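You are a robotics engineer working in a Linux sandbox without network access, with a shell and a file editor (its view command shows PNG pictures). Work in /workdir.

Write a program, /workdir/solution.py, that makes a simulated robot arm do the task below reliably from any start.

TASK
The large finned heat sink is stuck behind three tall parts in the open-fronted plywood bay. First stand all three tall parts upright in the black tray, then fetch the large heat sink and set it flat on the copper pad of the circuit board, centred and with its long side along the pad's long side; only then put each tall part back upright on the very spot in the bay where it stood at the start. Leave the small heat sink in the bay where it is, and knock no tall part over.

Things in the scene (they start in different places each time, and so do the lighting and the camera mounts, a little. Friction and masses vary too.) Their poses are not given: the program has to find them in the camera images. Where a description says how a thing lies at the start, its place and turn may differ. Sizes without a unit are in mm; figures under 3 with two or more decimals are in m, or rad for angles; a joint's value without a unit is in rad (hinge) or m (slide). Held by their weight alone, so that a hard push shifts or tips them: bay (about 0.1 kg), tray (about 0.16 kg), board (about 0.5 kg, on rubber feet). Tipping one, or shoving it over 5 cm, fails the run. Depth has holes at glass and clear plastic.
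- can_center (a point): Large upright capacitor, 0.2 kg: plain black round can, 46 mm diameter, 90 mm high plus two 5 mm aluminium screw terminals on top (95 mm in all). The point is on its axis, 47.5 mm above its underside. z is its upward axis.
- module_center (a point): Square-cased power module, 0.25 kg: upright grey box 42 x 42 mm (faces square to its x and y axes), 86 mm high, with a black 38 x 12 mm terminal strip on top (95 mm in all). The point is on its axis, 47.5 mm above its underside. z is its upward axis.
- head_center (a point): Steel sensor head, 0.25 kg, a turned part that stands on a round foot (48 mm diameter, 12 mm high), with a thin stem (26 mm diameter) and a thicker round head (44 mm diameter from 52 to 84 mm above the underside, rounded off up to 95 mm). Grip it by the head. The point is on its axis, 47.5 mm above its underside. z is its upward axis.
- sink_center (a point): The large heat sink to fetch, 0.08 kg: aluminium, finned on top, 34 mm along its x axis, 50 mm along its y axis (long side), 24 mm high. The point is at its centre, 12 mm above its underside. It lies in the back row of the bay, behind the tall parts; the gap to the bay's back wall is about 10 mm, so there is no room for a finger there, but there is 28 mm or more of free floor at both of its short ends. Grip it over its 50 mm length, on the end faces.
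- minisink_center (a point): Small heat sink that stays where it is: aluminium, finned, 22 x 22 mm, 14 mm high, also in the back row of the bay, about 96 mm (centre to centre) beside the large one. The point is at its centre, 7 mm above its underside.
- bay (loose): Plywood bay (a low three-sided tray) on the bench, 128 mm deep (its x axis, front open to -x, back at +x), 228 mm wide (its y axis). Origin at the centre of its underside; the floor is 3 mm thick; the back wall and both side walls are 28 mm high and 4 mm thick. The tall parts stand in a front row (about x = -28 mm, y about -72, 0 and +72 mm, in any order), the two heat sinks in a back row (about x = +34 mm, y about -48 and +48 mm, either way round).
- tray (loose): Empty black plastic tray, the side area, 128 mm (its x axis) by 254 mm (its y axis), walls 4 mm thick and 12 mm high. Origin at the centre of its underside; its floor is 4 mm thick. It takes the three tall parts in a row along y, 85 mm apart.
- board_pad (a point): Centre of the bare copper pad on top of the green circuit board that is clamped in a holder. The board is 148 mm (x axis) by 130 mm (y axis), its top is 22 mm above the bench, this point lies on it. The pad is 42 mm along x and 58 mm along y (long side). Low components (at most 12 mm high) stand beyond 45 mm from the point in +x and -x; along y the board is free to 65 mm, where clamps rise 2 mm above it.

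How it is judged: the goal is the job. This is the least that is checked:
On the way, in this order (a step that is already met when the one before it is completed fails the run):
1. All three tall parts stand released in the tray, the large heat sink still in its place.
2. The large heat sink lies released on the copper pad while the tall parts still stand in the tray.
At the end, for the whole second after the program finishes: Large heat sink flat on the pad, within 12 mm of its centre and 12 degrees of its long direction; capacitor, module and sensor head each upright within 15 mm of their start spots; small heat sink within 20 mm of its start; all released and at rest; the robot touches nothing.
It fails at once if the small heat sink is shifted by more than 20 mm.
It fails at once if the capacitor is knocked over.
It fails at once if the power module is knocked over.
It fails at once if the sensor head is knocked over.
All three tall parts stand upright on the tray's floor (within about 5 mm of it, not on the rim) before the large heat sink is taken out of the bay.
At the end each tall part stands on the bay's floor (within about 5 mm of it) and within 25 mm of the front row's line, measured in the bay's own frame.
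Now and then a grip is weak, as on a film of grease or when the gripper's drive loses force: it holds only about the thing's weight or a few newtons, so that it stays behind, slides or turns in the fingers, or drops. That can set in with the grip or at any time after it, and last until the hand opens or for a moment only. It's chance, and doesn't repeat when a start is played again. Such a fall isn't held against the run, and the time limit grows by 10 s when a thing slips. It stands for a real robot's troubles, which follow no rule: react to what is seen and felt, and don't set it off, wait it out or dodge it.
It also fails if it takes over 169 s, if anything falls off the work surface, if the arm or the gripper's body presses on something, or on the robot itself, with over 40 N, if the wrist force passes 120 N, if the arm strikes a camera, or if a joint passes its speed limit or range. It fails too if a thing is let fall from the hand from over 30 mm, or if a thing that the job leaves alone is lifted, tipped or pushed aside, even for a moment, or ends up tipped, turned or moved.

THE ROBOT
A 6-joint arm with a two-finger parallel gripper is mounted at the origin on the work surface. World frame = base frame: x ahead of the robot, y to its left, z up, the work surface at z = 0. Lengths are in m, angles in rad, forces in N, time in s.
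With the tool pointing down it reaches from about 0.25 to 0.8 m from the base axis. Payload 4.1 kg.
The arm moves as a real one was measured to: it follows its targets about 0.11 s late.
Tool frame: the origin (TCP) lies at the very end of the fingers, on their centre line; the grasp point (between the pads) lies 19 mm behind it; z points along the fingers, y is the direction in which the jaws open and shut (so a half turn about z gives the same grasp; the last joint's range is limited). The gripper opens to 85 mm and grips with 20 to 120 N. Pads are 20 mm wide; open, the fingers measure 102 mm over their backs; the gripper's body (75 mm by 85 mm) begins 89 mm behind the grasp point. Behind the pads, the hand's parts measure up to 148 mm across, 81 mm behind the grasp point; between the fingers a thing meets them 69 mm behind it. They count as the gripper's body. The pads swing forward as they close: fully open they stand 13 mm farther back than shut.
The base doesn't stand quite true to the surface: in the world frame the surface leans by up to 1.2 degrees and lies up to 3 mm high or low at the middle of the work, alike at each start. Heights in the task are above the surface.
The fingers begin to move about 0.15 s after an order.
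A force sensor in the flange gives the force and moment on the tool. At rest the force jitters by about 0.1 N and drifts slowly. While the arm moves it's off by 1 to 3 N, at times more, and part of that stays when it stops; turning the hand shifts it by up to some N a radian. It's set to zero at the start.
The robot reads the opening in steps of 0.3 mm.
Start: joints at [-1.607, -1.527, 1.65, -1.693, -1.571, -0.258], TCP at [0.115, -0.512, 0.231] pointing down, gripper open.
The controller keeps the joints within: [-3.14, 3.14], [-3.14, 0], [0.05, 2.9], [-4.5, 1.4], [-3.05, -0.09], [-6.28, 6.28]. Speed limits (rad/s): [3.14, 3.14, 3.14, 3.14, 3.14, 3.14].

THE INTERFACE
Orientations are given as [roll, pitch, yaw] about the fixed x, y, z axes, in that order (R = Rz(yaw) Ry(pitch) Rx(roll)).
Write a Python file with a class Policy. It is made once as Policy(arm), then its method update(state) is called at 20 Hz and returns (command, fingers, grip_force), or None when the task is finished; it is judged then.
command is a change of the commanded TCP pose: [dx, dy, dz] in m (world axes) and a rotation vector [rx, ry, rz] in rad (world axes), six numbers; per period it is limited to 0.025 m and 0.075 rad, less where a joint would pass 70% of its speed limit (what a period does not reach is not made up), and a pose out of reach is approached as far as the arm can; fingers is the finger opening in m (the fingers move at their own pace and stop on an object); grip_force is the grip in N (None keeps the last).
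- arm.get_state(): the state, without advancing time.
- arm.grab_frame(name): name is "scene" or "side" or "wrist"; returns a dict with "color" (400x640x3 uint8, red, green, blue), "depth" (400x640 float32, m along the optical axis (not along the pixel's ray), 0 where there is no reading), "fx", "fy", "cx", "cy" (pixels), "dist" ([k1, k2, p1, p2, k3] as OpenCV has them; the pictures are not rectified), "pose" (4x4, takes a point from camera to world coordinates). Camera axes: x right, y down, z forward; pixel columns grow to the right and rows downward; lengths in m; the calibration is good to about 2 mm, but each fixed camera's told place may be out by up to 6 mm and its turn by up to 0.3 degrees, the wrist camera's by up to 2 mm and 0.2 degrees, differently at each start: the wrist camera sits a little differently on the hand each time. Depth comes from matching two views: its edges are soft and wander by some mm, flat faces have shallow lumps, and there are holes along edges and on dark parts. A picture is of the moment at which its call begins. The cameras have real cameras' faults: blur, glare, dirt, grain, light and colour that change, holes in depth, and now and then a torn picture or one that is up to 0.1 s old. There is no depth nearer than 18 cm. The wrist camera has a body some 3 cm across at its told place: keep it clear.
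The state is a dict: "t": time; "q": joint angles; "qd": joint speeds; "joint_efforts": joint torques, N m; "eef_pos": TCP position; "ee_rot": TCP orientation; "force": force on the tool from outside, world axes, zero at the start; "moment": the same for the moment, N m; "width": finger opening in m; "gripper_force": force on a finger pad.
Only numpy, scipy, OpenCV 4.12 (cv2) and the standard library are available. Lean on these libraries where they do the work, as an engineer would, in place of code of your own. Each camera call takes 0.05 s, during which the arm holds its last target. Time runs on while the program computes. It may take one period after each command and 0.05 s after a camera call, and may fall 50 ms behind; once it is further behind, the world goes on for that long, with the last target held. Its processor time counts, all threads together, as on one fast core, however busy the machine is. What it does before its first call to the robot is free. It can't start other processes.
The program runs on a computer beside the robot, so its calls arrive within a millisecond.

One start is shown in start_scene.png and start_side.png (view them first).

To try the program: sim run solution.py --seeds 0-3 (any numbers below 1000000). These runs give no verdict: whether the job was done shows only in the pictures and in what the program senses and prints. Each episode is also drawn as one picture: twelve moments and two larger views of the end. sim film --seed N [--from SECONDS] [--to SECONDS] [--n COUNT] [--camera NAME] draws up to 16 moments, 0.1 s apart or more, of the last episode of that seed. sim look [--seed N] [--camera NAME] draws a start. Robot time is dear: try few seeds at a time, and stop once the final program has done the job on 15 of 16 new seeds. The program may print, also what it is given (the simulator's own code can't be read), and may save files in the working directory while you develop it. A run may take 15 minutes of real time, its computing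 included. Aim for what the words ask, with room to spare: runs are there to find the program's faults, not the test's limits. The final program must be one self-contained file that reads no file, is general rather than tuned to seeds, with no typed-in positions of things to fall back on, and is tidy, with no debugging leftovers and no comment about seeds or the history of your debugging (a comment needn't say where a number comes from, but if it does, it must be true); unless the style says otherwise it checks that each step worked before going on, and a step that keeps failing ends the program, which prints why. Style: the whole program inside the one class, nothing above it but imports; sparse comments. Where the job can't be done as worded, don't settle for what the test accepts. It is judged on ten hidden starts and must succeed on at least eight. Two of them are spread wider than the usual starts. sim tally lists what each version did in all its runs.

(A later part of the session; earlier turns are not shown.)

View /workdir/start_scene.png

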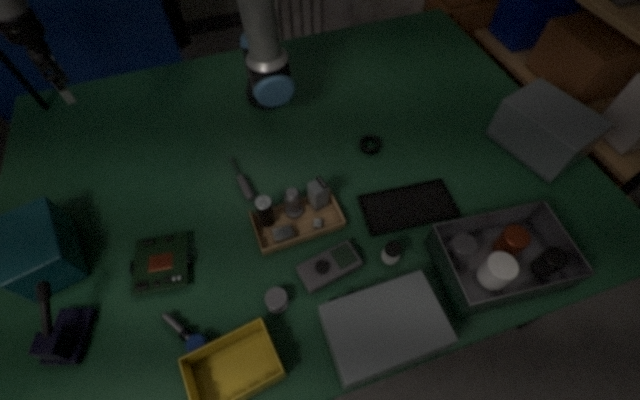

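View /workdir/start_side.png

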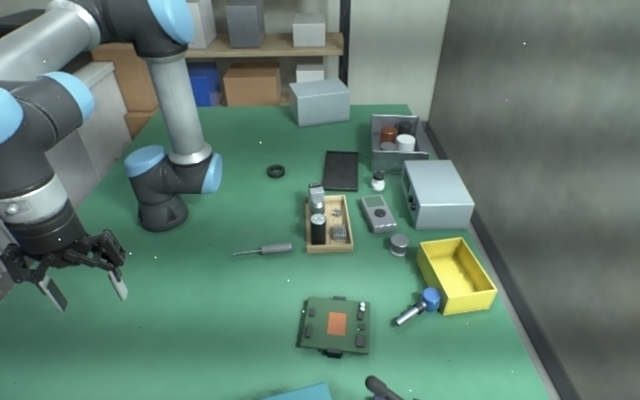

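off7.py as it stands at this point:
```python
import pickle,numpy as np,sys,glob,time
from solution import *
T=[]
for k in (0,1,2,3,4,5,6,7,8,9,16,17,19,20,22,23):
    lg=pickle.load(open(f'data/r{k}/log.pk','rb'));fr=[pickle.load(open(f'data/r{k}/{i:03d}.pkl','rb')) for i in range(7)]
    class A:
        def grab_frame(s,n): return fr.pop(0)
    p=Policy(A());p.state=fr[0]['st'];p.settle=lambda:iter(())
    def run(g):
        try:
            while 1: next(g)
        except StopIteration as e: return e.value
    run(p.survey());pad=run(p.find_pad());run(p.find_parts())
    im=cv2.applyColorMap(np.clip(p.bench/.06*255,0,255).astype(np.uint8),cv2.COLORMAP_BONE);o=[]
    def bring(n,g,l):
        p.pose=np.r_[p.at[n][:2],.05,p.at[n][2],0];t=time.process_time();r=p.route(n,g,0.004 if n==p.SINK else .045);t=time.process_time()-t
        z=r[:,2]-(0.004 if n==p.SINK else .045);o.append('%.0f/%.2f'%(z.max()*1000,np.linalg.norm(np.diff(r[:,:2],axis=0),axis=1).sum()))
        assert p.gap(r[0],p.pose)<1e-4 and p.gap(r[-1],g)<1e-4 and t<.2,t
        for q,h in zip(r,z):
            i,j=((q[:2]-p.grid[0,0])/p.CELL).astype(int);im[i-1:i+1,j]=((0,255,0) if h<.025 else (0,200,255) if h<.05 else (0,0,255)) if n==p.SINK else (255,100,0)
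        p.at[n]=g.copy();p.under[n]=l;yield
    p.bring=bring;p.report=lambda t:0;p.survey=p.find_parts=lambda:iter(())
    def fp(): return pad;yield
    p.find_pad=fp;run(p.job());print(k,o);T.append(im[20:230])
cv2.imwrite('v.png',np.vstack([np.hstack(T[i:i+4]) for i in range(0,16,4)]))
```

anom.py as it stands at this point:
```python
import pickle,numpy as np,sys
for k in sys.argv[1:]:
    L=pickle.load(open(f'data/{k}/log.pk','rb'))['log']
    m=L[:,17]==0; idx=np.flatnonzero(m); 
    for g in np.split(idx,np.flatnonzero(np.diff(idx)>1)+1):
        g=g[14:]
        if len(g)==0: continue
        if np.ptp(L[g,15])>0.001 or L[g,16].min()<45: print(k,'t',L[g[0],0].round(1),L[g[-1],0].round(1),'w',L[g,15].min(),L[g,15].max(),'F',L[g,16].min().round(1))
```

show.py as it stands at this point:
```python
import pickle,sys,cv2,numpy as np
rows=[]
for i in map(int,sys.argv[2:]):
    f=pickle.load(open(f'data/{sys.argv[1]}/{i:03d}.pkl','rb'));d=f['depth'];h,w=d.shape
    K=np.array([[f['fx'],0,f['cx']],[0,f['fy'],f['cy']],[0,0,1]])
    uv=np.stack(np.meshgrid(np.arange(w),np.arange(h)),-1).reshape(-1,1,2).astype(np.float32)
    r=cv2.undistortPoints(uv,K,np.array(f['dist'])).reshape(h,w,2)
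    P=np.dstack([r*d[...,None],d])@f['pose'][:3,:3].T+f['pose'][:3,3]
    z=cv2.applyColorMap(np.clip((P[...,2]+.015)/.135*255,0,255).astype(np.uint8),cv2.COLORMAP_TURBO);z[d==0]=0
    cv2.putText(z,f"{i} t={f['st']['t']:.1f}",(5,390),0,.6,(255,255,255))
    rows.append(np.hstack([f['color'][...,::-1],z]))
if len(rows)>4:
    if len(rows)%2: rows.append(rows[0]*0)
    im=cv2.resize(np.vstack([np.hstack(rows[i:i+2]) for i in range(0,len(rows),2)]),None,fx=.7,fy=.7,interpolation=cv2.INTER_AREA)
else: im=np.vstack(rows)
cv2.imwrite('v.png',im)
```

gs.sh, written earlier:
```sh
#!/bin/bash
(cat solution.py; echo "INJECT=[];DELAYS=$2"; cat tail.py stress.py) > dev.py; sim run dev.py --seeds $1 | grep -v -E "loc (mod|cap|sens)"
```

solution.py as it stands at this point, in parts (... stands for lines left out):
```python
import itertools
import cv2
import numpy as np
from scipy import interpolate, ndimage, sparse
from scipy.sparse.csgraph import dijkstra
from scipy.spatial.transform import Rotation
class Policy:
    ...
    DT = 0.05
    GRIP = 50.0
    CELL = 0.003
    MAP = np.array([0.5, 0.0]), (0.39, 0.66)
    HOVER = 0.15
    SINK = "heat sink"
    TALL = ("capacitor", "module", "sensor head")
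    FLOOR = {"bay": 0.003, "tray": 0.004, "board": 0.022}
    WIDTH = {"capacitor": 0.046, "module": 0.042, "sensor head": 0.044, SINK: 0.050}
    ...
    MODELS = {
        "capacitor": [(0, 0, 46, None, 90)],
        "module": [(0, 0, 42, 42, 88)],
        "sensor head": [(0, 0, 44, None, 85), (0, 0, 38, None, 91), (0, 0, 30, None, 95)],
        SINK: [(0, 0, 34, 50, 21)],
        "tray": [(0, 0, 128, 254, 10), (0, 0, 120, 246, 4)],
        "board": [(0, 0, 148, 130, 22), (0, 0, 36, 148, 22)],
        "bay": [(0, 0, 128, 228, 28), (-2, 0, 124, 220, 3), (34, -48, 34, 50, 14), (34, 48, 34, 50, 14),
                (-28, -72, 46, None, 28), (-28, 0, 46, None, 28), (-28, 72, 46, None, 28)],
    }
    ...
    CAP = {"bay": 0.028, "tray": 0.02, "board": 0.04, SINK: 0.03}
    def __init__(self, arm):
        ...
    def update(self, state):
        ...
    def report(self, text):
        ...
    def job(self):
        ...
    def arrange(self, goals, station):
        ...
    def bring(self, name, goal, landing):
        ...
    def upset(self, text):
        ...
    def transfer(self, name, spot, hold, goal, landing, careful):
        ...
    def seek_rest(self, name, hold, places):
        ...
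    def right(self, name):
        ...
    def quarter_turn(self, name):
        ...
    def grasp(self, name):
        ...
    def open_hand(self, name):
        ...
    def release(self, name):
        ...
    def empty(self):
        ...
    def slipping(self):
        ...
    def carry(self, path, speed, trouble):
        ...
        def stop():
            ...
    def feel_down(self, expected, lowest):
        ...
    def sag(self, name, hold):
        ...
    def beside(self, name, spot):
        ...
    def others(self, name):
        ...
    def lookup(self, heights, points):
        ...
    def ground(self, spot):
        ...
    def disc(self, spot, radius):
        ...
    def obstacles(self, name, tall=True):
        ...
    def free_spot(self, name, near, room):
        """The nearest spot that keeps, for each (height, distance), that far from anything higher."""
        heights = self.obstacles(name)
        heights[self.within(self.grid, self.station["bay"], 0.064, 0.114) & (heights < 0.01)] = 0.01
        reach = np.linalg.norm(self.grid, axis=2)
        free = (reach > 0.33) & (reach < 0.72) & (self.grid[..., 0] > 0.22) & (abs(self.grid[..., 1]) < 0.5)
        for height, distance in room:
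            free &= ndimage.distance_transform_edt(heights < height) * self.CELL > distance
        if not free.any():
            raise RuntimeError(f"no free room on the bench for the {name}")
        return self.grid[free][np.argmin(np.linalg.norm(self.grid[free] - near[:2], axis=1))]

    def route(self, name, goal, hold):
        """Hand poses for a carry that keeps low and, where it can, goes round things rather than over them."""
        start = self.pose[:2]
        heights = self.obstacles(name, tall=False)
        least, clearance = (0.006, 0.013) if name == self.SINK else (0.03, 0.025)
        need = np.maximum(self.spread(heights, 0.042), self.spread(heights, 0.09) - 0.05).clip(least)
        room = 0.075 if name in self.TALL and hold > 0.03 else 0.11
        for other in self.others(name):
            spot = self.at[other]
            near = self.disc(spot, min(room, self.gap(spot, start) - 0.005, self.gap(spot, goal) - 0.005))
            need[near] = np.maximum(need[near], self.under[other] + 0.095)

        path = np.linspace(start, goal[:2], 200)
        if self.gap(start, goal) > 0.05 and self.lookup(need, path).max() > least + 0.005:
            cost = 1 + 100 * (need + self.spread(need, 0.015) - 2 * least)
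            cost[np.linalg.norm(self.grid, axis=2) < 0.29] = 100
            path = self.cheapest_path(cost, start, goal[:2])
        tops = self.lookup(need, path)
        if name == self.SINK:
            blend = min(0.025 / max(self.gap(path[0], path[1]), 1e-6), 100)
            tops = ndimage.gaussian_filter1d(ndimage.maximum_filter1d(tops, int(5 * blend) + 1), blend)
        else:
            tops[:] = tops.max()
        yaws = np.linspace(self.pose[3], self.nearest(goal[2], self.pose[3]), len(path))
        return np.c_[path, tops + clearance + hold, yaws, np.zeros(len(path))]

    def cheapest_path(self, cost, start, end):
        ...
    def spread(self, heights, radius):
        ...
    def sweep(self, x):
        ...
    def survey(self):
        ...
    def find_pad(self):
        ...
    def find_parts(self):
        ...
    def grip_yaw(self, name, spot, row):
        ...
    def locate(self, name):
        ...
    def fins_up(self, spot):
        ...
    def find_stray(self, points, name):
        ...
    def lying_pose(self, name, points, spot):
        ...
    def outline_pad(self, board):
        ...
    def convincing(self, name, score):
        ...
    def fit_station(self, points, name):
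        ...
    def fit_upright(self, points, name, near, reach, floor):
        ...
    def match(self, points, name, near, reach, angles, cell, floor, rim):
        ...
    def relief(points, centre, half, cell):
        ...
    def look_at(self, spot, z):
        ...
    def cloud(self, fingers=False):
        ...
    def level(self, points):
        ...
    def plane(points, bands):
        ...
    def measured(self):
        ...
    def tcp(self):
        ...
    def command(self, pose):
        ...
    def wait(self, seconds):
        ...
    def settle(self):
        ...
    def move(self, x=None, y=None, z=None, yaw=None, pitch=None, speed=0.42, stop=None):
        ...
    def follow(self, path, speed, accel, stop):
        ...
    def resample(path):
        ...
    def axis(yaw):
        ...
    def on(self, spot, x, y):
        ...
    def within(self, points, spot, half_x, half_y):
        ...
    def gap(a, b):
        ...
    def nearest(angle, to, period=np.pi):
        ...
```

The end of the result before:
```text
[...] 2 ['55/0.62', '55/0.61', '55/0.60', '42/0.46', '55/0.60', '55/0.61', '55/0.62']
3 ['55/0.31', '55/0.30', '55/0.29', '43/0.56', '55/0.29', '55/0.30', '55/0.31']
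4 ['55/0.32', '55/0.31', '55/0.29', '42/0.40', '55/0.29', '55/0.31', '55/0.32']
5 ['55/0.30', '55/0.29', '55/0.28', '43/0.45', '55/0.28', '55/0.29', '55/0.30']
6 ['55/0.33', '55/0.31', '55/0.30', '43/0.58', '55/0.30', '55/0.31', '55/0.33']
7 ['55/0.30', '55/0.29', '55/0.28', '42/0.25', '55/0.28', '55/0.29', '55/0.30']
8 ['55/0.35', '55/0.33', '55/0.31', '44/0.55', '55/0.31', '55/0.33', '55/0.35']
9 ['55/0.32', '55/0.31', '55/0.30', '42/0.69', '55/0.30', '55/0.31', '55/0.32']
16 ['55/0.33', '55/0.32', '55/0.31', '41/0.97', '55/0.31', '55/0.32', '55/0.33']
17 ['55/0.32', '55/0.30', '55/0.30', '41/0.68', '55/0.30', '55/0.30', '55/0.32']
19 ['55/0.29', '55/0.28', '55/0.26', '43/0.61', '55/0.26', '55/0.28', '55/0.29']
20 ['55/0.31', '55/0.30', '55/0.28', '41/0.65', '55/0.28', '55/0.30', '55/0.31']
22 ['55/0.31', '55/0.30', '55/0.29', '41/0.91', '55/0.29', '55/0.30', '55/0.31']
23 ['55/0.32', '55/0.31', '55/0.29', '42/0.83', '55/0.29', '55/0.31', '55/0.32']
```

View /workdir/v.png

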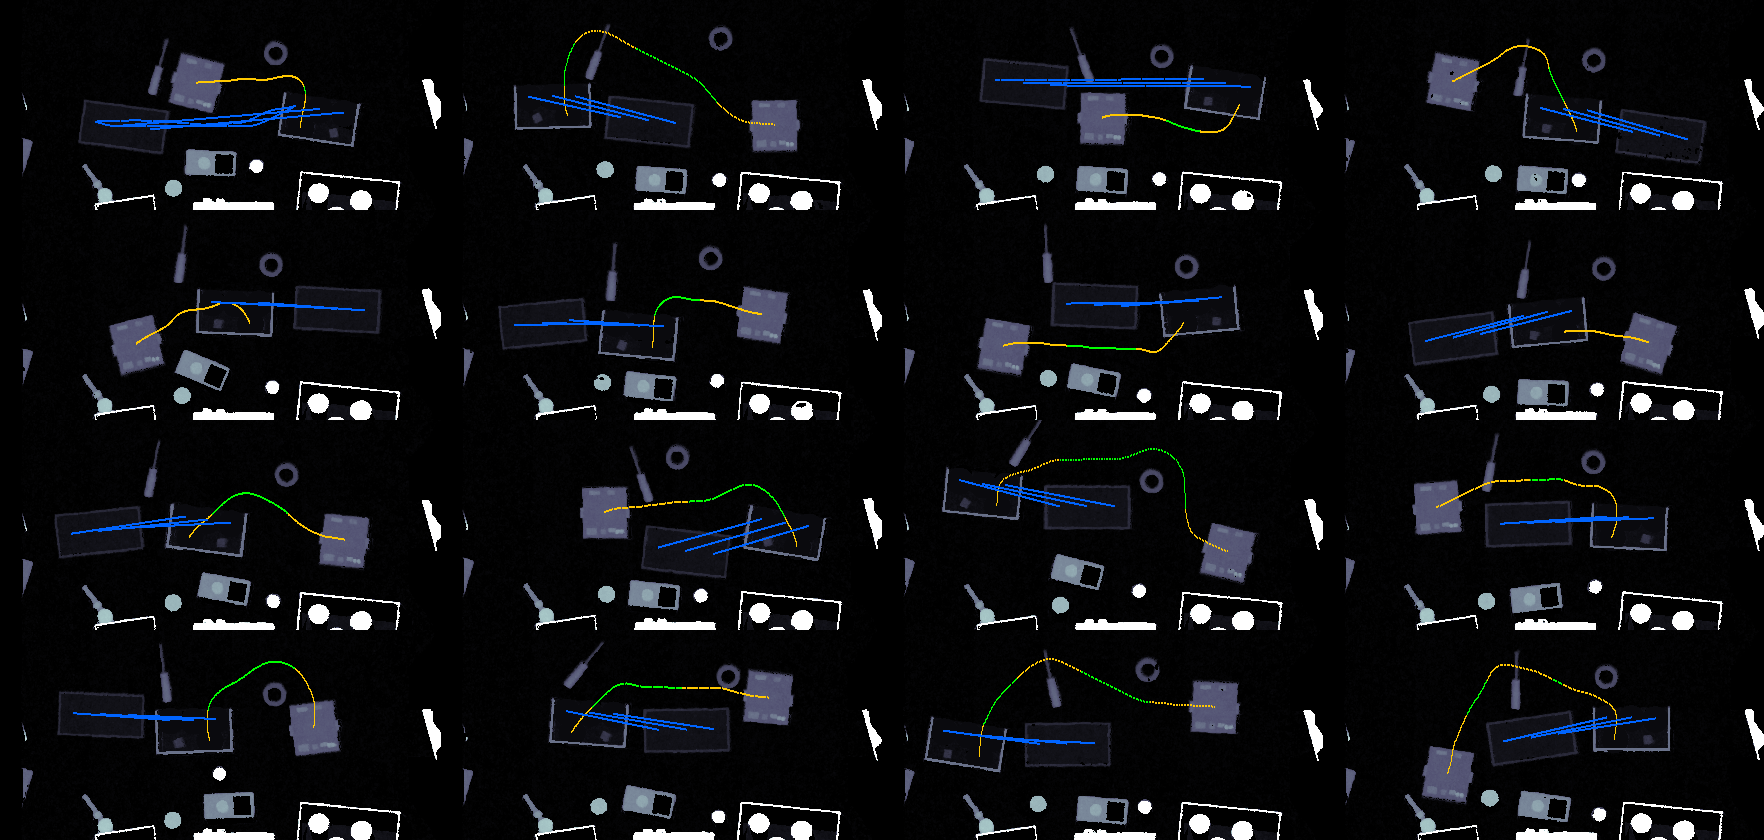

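```bash
cd /workdir; python3 - <<'E'
s=open('solution.py').read()
def rep(a,b):
    global s
    assert s.count(a)==1,a
    s=s.replace(a,b)
rep("1 + 100 * (need","1 + 400 * (need")
rep("            cost[np.linalg.norm(self.grid, axis=2) < 0.29] = 100\n","            reach = np.linalg.norm(self.grid, axis=2)\n            cost[(reach < 0.29) | (reach > 0.72)] += 100\n")
rep("(0.006, 0.013)","(0.006, 0.015)")
open('solution.py','w').write(s)
E
python3 off7.py; ./gs.sh 19 '[1.3,1.7,2.2,1.0,3.0]'; ./gs.sh 21 '[2.9,0.3,1.5,2.3,2.0]'
```

View /workdir/v.png

```text
0 ['55/0.62', '60/0.59', '55/0.58', '43/0.46', '55/0.58', '60/0.59', '55/0.61']
1 ['55/0.31', '55/0.30', '55/0.28', '43/0.94', '55/0.28', '55/0.30', '55/0.31']
2 ['55/0.62', '55/0.61', '55/0.60', '44/0.78', '55/0.60', '55/0.61', '55/0.62']
3 ['55/0.31', '55/0.30', '55/0.29', '45/0.56', '55/0.29', '55/0.30', '55/0.31']
4 ['55/0.32', '55/0.31', '55/0.29', '44/0.52', '55/0.29', '55/0.31', '55/0.32']
5 ['55/0.30', '55/0.29', '55/0.28', '45/0.45', '55/0.28', '55/0.29', '55/0.30']
6 ['55/0.33', '55/0.31', '55/0.30', '45/1.19', '55/0.30', '55/0.31', '55/0.33']
7 ['55/0.30', '55/0.29', '55/0.28', '43/0.81', '55/0.28', '55/0.29', '55/0.30']
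8 ['55/0.35', '55/0.33', '55/0.31', '46/0.55', '55/0.31', '55/0.33', '55/0.35']
9 ['55/0.32', '55/0.31', '55/0.30', '44/0.70', '55/0.30', '55/0.31', '55/0.32']
16 ['55/0.33', '55/0.32', '55/0.31', '43/1.17', '55/0.31', '55/0.32', '55/0.33']
17 ['55/0.32', '55/0.30', '55/0.30', '43/1.06', '55/0.30', '55/0.30', '55/0.32']
19 ['55/0.29', '55/0.28', '55/0.26', '43/0.78', '55/0.26', '55/0.28', '55/0.29']
20 ['55/0.31', '55/0.30', '55/0.28', '43/0.65', '55/0.28', '55/0.30', '55/0.31']
22 ['55/0.31', '55/0.30', '55/0.29', '43/0.93', '55/0.29', '55/0.30', '55/0.31']
23 ['55/0.32', '55/0.31', '55/0.29', '44/1.06', '55/0.29', '55/0.31', '55/0.32']
seed 19: ran (171.73 s, 2.13 s of it while the program computed)
  peaks (forces smoothed over 0.04 s; joint_speed as a share of its limit): {'wrist_N': 34.57, 'joint_speed': 0.53}
  printed:
    data/r24
      43.8 s  tray: capacitor (1 mm off), sensor head (1 mm off), module (1 mm off)
      46.0 s    loc heat sink True [ 0.549 -0.368 -0.157] 0.003 sc 0.80 f19
      48.1 s    route len 0.93 z [0.043 0.022 0.021 0.032 0.031 0.021 0.022 0.04 ]
      50.0 s    sag 0.0277 f21
      50.0 s  the heat sink slipped on the way
      52.4 s    loc heat sink True [ 0.478 -0.365 -0.122] 0.002 sc 0.80 f22
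      55.9 s    route len 0.86 z [0.021 0.021 0.028 0.032 0.027 0.021 0.023 0.041]
      61.5 s    sag 0.0033 f24
      64.8 s    loc heat sink True [0.403 0.337 0.   ] 0.022 sc 0.83 f25
      64.8 s  ok
      65.4 s    loc heat sink True [ 0.403  0.337 -0.035] 0.022 sc 0.81 f26
      67.5 s    route len 0.93 z [0.041 0.04  0.021 0.021 0.032 0.032 0.021 0.023]
      69.8 s    sag 0.0297 f28
      69.8 s  the heat sink slipped on the way
      72.2 s    loc heat sink True [ 0.369  0.168 -0.017] 0.000 sc 0.85 f29
      75.7 s  no good grip on the heat sink
      77.6 s    loc heat sink True [ 0.369  0.168 -0.035] 0.000 sc 0.81 f30
      81.2 s    route len 0.75 z [0.021 0.021 0.021 0.031 0.032 0.027 0.021 0.028]
      90.0 s    loc heat sink True [ 0.549 -0.367 -0.14 ] 0.003 sc 0.77 f33
      90.0 s  ok
      90.5 s    loc heat sink True [ 0.549 -0.368 -0.122] 0.003 sc 0.74 f34
      92.6 s    route len 0.93 z [0.043 0.022 0.021 0.032 0.031 0.021 0.022 0.04 ]
      95.4 s    sag 0.0113 f36
      95.4 s  the heat sink slipped on the way
      97.8 s    loc heat sink True [ 0.33  -0.291 -0.14 ] 0.000 sc 0.80 f37
     101.5 s  no good grip on the heat sink
     103.4 s    loc heat sink True [ 0.33  -0.291 -0.14 ] 0.000 sc 0.82 f38
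     106.9 s    route len 0.69 z [0.022 0.032 0.032 0.027 0.021 0.021 0.034 0.041]
     111.6 s    sag 0.0099 f40
     111.6 s  the heat sink slipped on the way
     111.6 s    route len 0.00 z [0.039 0.039 0.039 0.039 0.039 0.039 0.039 0.039]
     115.2 s    loc heat sink True [ 0.403  0.337 -0.07 ] 0.022 sc 0.82 f41
     115.2 s  ok
     115.7 s    loc heat sink True [ 0.403  0.337 -0.052] 0.022 sc 0.83 f42
     117.8 s    route len 0.93 z [0.041 0.04  0.021 0.021 0.032 0.032 0.021 0.023]
     119.4 s    sag 0.0143 f44
     119.4 s  the heat sink slipped on the way
     119.4 s    route len 0.05 z [0.041 0.041 0.041 0.041 0.041 0.041 0.041 0.041]
     122.6 s    loc heat sink True [ 0.394  0.272 -0.052] 0.022 sc 0.81 f45
     126.1 s    route len 0.86 z [0.041 0.033 0.021 0.022 0.032 0.032 0.021 0.024]
     135.5 s    loc heat sink True [ 0.548 -0.367 -0.157] 0.003 sc 0.82 f48
     135.5 s  ok
     136.0 s    loc heat sink True [ 0.548 -0.368 -0.175] 0.003 sc 0.77 f49
     138.1 s    route len 0.93 z [0.043 0.022 0.021 0.032 0.031 0.021 0.022 0.04 ]
     141.7 s    sag 0.0283 f51
     141.7 s  the heat sink slipped on the way
     144.1 s    loc heat sink True [ 0.265 -0.109 -0.087] 0.000 sc 0.86 f52
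     147.6 s    route len 0.48 z [0.021 0.021 0.021 0.021 0.021 0.031 0.04  0.041]
     151.1 s    sag 0.0034 f54
     154.3 s    loc heat sink True [ 0.404  0.337 -0.07 ] 0.022 sc 0.82 f55
     154.3 s  ok
     154.8 s    loc heat sink True [ 0.404  0.337 -0.07 ] 0.022 sc 0.83 f56
     156.9 s    route len 0.93 z [0.041 0.04  0.021 0.021 0.032 0.032 0.021 0.023]
     158.8 s    sag 0.0222 f58
     158.8 s  the heat sink slipped on the way
     158.8 s    route len 0.03 z [0.041 0.041 0.041 0.041 0.041 0.041 0.041 0.041]
     170.3 s  stopped: cannot find the heat sink
seed 19 drawn, picture: /workdir/pics/film_38_19.png
1 run
seed 21: ran (85.9 s, 1.95 s of it while the program computed)
  peaks (forces smoothed over 0.04 s; joint_speed as a share of its limit): {'wrist_N': 53.26, 'joint_speed': 0.47}
  printed:
    data/r25
      44.0 s  tray: module (0 mm off), sensor head (0 mm off), capacitor (0 mm off)
      46.3 s    loc heat sink True [ 0.547  0.139 -0.07 ] 0.003 sc 0.81 f19
      48.5 s  no good grip on the heat sink
      50.4 s    loc heat sink True [ 0.548  0.137 -0.07 ] 0.003 sc 0.81 f20
      53.9 s    route len 0.45 z [0.044 0.041 0.04  0.043 0.043 0.043 0.041 0.041]
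      60.5 s    loc heat sink True [ 0.495 -0.257  0.122] 0.022 sc 0.82 f23
      60.5 s  ok
      61.0 s    loc heat sink True [ 0.495 -0.256  0.122] 0.022 sc 0.82 f24
      63.0 s    route len 0.45 z [0.041 0.041 0.041 0.043 0.043 0.043 0.04  0.041]
      63.5 s    sag 0.0047 f25
      63.5 s  the heat sink slipped on lifting
      66.2 s    loc heat sink True [ 0.492 -0.266  0.122] 0.022 sc 0.80 f26
      69.7 s    route len 0.46 z [0.041 0.041 0.041 0.043 0.043 0.043 0.04  0.041]
      70.2 s    sag 0.0049 f27
      76.8 s    loc heat sink True [ 0.548  0.138 -0.087] 0.003 sc 0.82 f29
      76.8 s  ok
      77.2 s    loc heat sink True [ 0.548  0.139 -0.07 ] 0.003 sc 0.82 f30
      79.4 s    route len 0.45 z [0.044 0.042 0.041 0.043 0.043 0.043 0.041 0.041]
      81.5 s    sag 0.0298 f32
      81.5 s  the heat sink slipped on the way
      84.5 s    loc heat sink True [0.494 0.026 0.   ] 0.002 sc 0.79 f34
      84.5 s  stopped: no room for the fingers beside the heat sink
seed 21 drawn, picture: /workdir/pics/film_39_21.png
1 run
```

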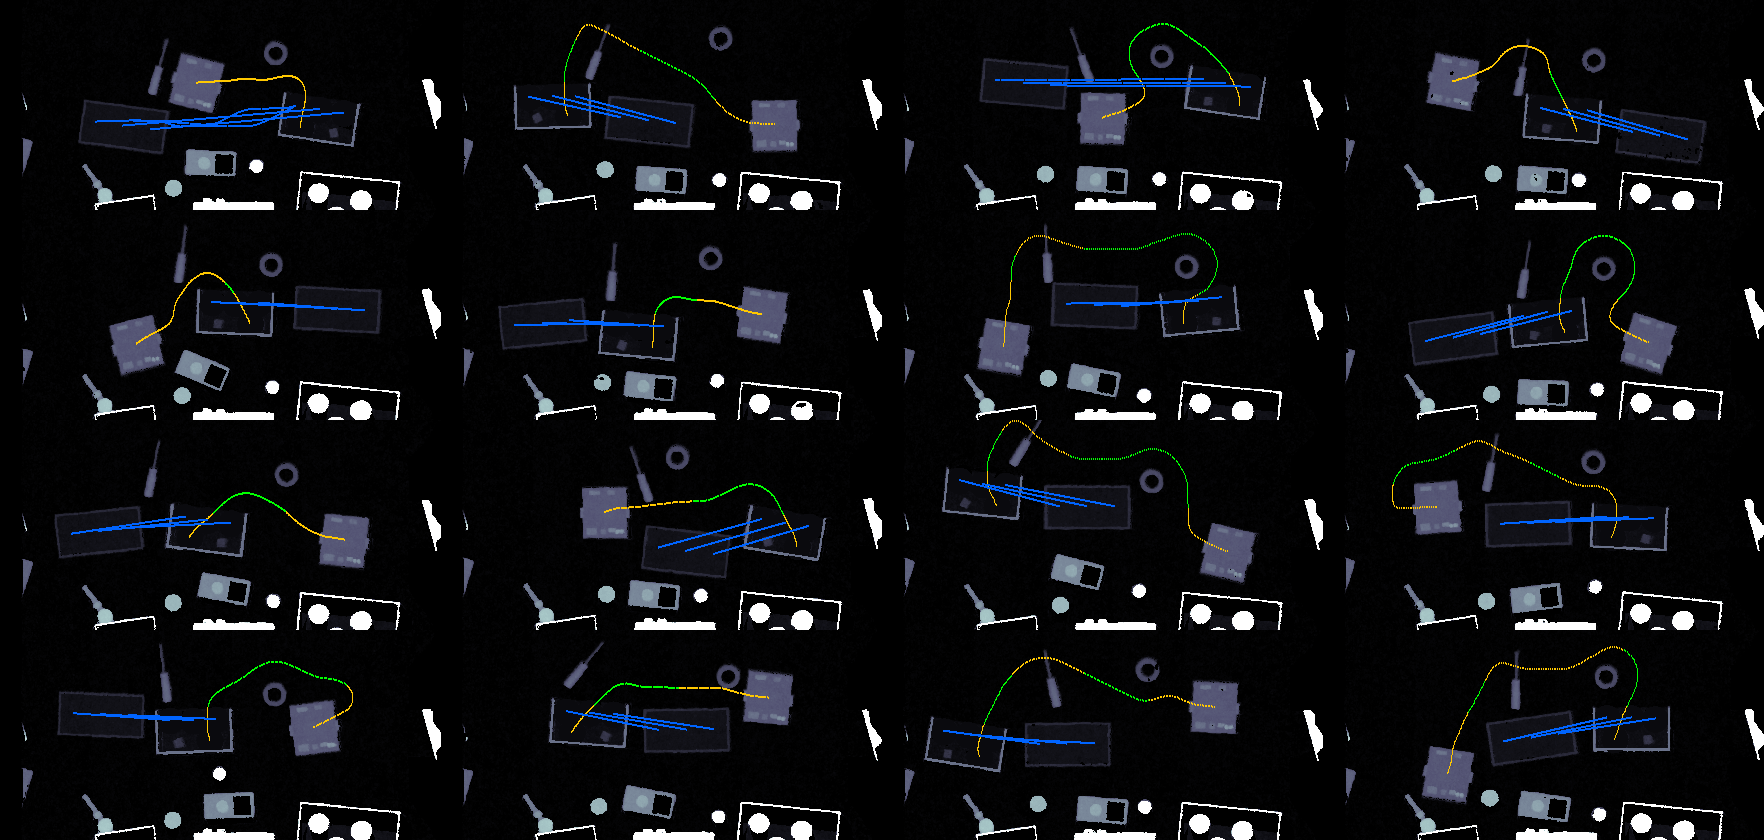

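```bash
cd /workdir; python3 anom.py r24 r25; ls data/r24 | tail -8; python3 show.py r24 58 59 60 61; cp v.png v1.png; python3 show.py r25 32 33 34;  python3 - <<'E'
import pickle,numpy as np
np.set_printoptions(precision=4,suppress=True,linewidth=200)
for k in (24,25):
    L=pickle.load(open(f'data/r{k}/log.pk','rb'))['log']
    F=np.linalg.norm(L[:,9:12],axis=1)
    for r in L[F>30]: print(r[[0,3,6]],r[9:12].round(1),r[15:])
L=pickle.load(open(f'data/r24/log.pk','rb'))['log']
for r in L[(L[:,0]>157.9)&(L[:,0]<160.2)][::2]: print(r[:4],r[9:12].round(1),r[15:])
E
```

View /workdir/v1.png

View /workdir/v.png

```text
r24 t 48.1 50.3 w 0.0 0.052942 F 0.0
r24 t 67.5 70.1 w 0.0 0.052942 F 0.0
r24 t 75.7 75.8 w 0.049087000000000006 0.049087000000000006 F 13.7
r24 t 92.6 95.7 w 0.0 0.052942 F 0.0
r24 t 101.5 101.5 w 0.049087000000000006 0.049087000000000006 F 13.8
r24 t 106.9 113.4 w 0.045746 0.049601 F 7.2
r24 t 117.8 120.5 w 0.0012850000000000001 0.052942 F 0.0
r24 t 138.1 142.0 w 0.002056 0.052942 F 0.0
r24 t 156.9 159.8 w 0.0 0.052942 F 0.0
r25 t 48.4 48.5 w 0.049344 0.049344 F 8.9
r25 t 63.0 64.0 w 0.024929 0.052942 F 0.0
r25 t 79.4 81.8 w 0.0 0.052942 F 0.0
059.pkl
060.pkl
061.pkl
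062.pkl
063.pkl
064.pkl
065.pkl
log.pk
[119.5167   0.0469   0.0496] [-3.1 15.  31.7] [ 0.0252 46.9559  0.    ]
[119.5667   0.0476   0.0538] [-1.3 12.7 27.7] [ 0.0226 46.3061  0.    ]
[158.9167   0.0463   0.0489] [-5.1  4.9 33.1] [ 0.0249 30.1467  0.    ]
[158.9667   0.0471   0.0532] [ -1.1 -10.   29.6] [ 0.018  42.6219  0.    ]
[63.95    0.0434  0.0429] [-15.6  30.1  70.8] [ 0.0329 36.6271  0.    ]
[64.      0.0443  0.0429] [-6.7 16.  42.4] [ 0.0249 20.1889  0.    ]
[157.9167   0.4016   0.3253   0.0444] [-0.   1.3 -1.2] [ 0.047  51.2424  0.    ]
[158.0167   0.4004   0.3179   0.0445] [-1.3  0.4 -2. ] [ 0.047  51.2445  0.    ]
[158.1167   0.3991   0.3088   0.0445] [-1.5  0.6 -1.6] [ 0.047  51.2464  0.    ]
[158.2167   0.3977   0.2981   0.0445] [-0.8  0.9 -1.8] [ 0.047  51.2491  0.    ]
[158.3167   0.3958   0.2859   0.0445] [ 0.3  0.4 -1.6] [ 0.047  51.2521  0.    ]
[158.4167   0.3927   0.2724   0.0445] [-0.3  1.  -1.6] [ 0.047  51.2556  0.    ]
[158.5167   0.3879   0.2581   0.0445] [-0.4  0.3 -1.3] [0.0529 0.     0.    ]
[158.6167   0.3831   0.2465   0.0445] [-0.9 -0.2 -1. ] [0.0529 0.     0.    ]
[158.7167   0.3809   0.2413   0.0446] [-1.2  0.9 -1. ] [0.0529 0.     0.    ]
[158.8167   0.3809   0.2406   0.045 ] [-1.4  6.  16.1] [0.0396 7.9671 0.    ]
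[158.9667   0.3824   0.2403   0.0471] [ -1.1 -10.   29.6] [ 0.018  42.6219  0.    ]
[159.0667   0.3815   0.2396   0.0506] [ 0.5 -6.5  8. ] [ 0.0031 42.4299  0.    ]
[159.1667   0.3805   0.2399   0.0573] [-0.9  0.3 -1.5] [0. 0. 0.]
[159.2667   0.3805   0.24     0.0626] [-0.9  0.2 -1.8] [0. 0. 0.]
[159.3667   0.38     0.239    0.0663] [-0.4  0.3 -1.4] [0. 0. 0.]
[159.4667   0.3796   0.238    0.0689] [-0.3 -0.2 -0.6] [0. 0. 0.]
[159.5667   0.3794   0.2376   0.0698] [-0.3  0.1 -0.1] [0. 0. 0.]
[159.6667   0.3794   0.2376   0.0699] [-0.7  0.2 -1. ] [0. 0. 0.]
[159.7667   0.3794   0.2375   0.0699] [-0.7  0.4 -0.9] [0. 0. 0.]
[159.8667   0.3794   0.2375   0.0699] [-0.4  0.6 -1.2] [0.   0.   0.07]
[159.9667   0.3793   0.2375   0.0699] [-0.7  0.5 -1. ] [0.   0.   0.07]
[160.0667   0.3793   0.2375   0.0699] [-0.5  0.4 -1. ] [0.0059 0.     0.07  ]
[160.1667   0.3793   0.2375   0.0699] [-0.8  0.4 -1.1] [0.0208 0.     0.07  ]
```

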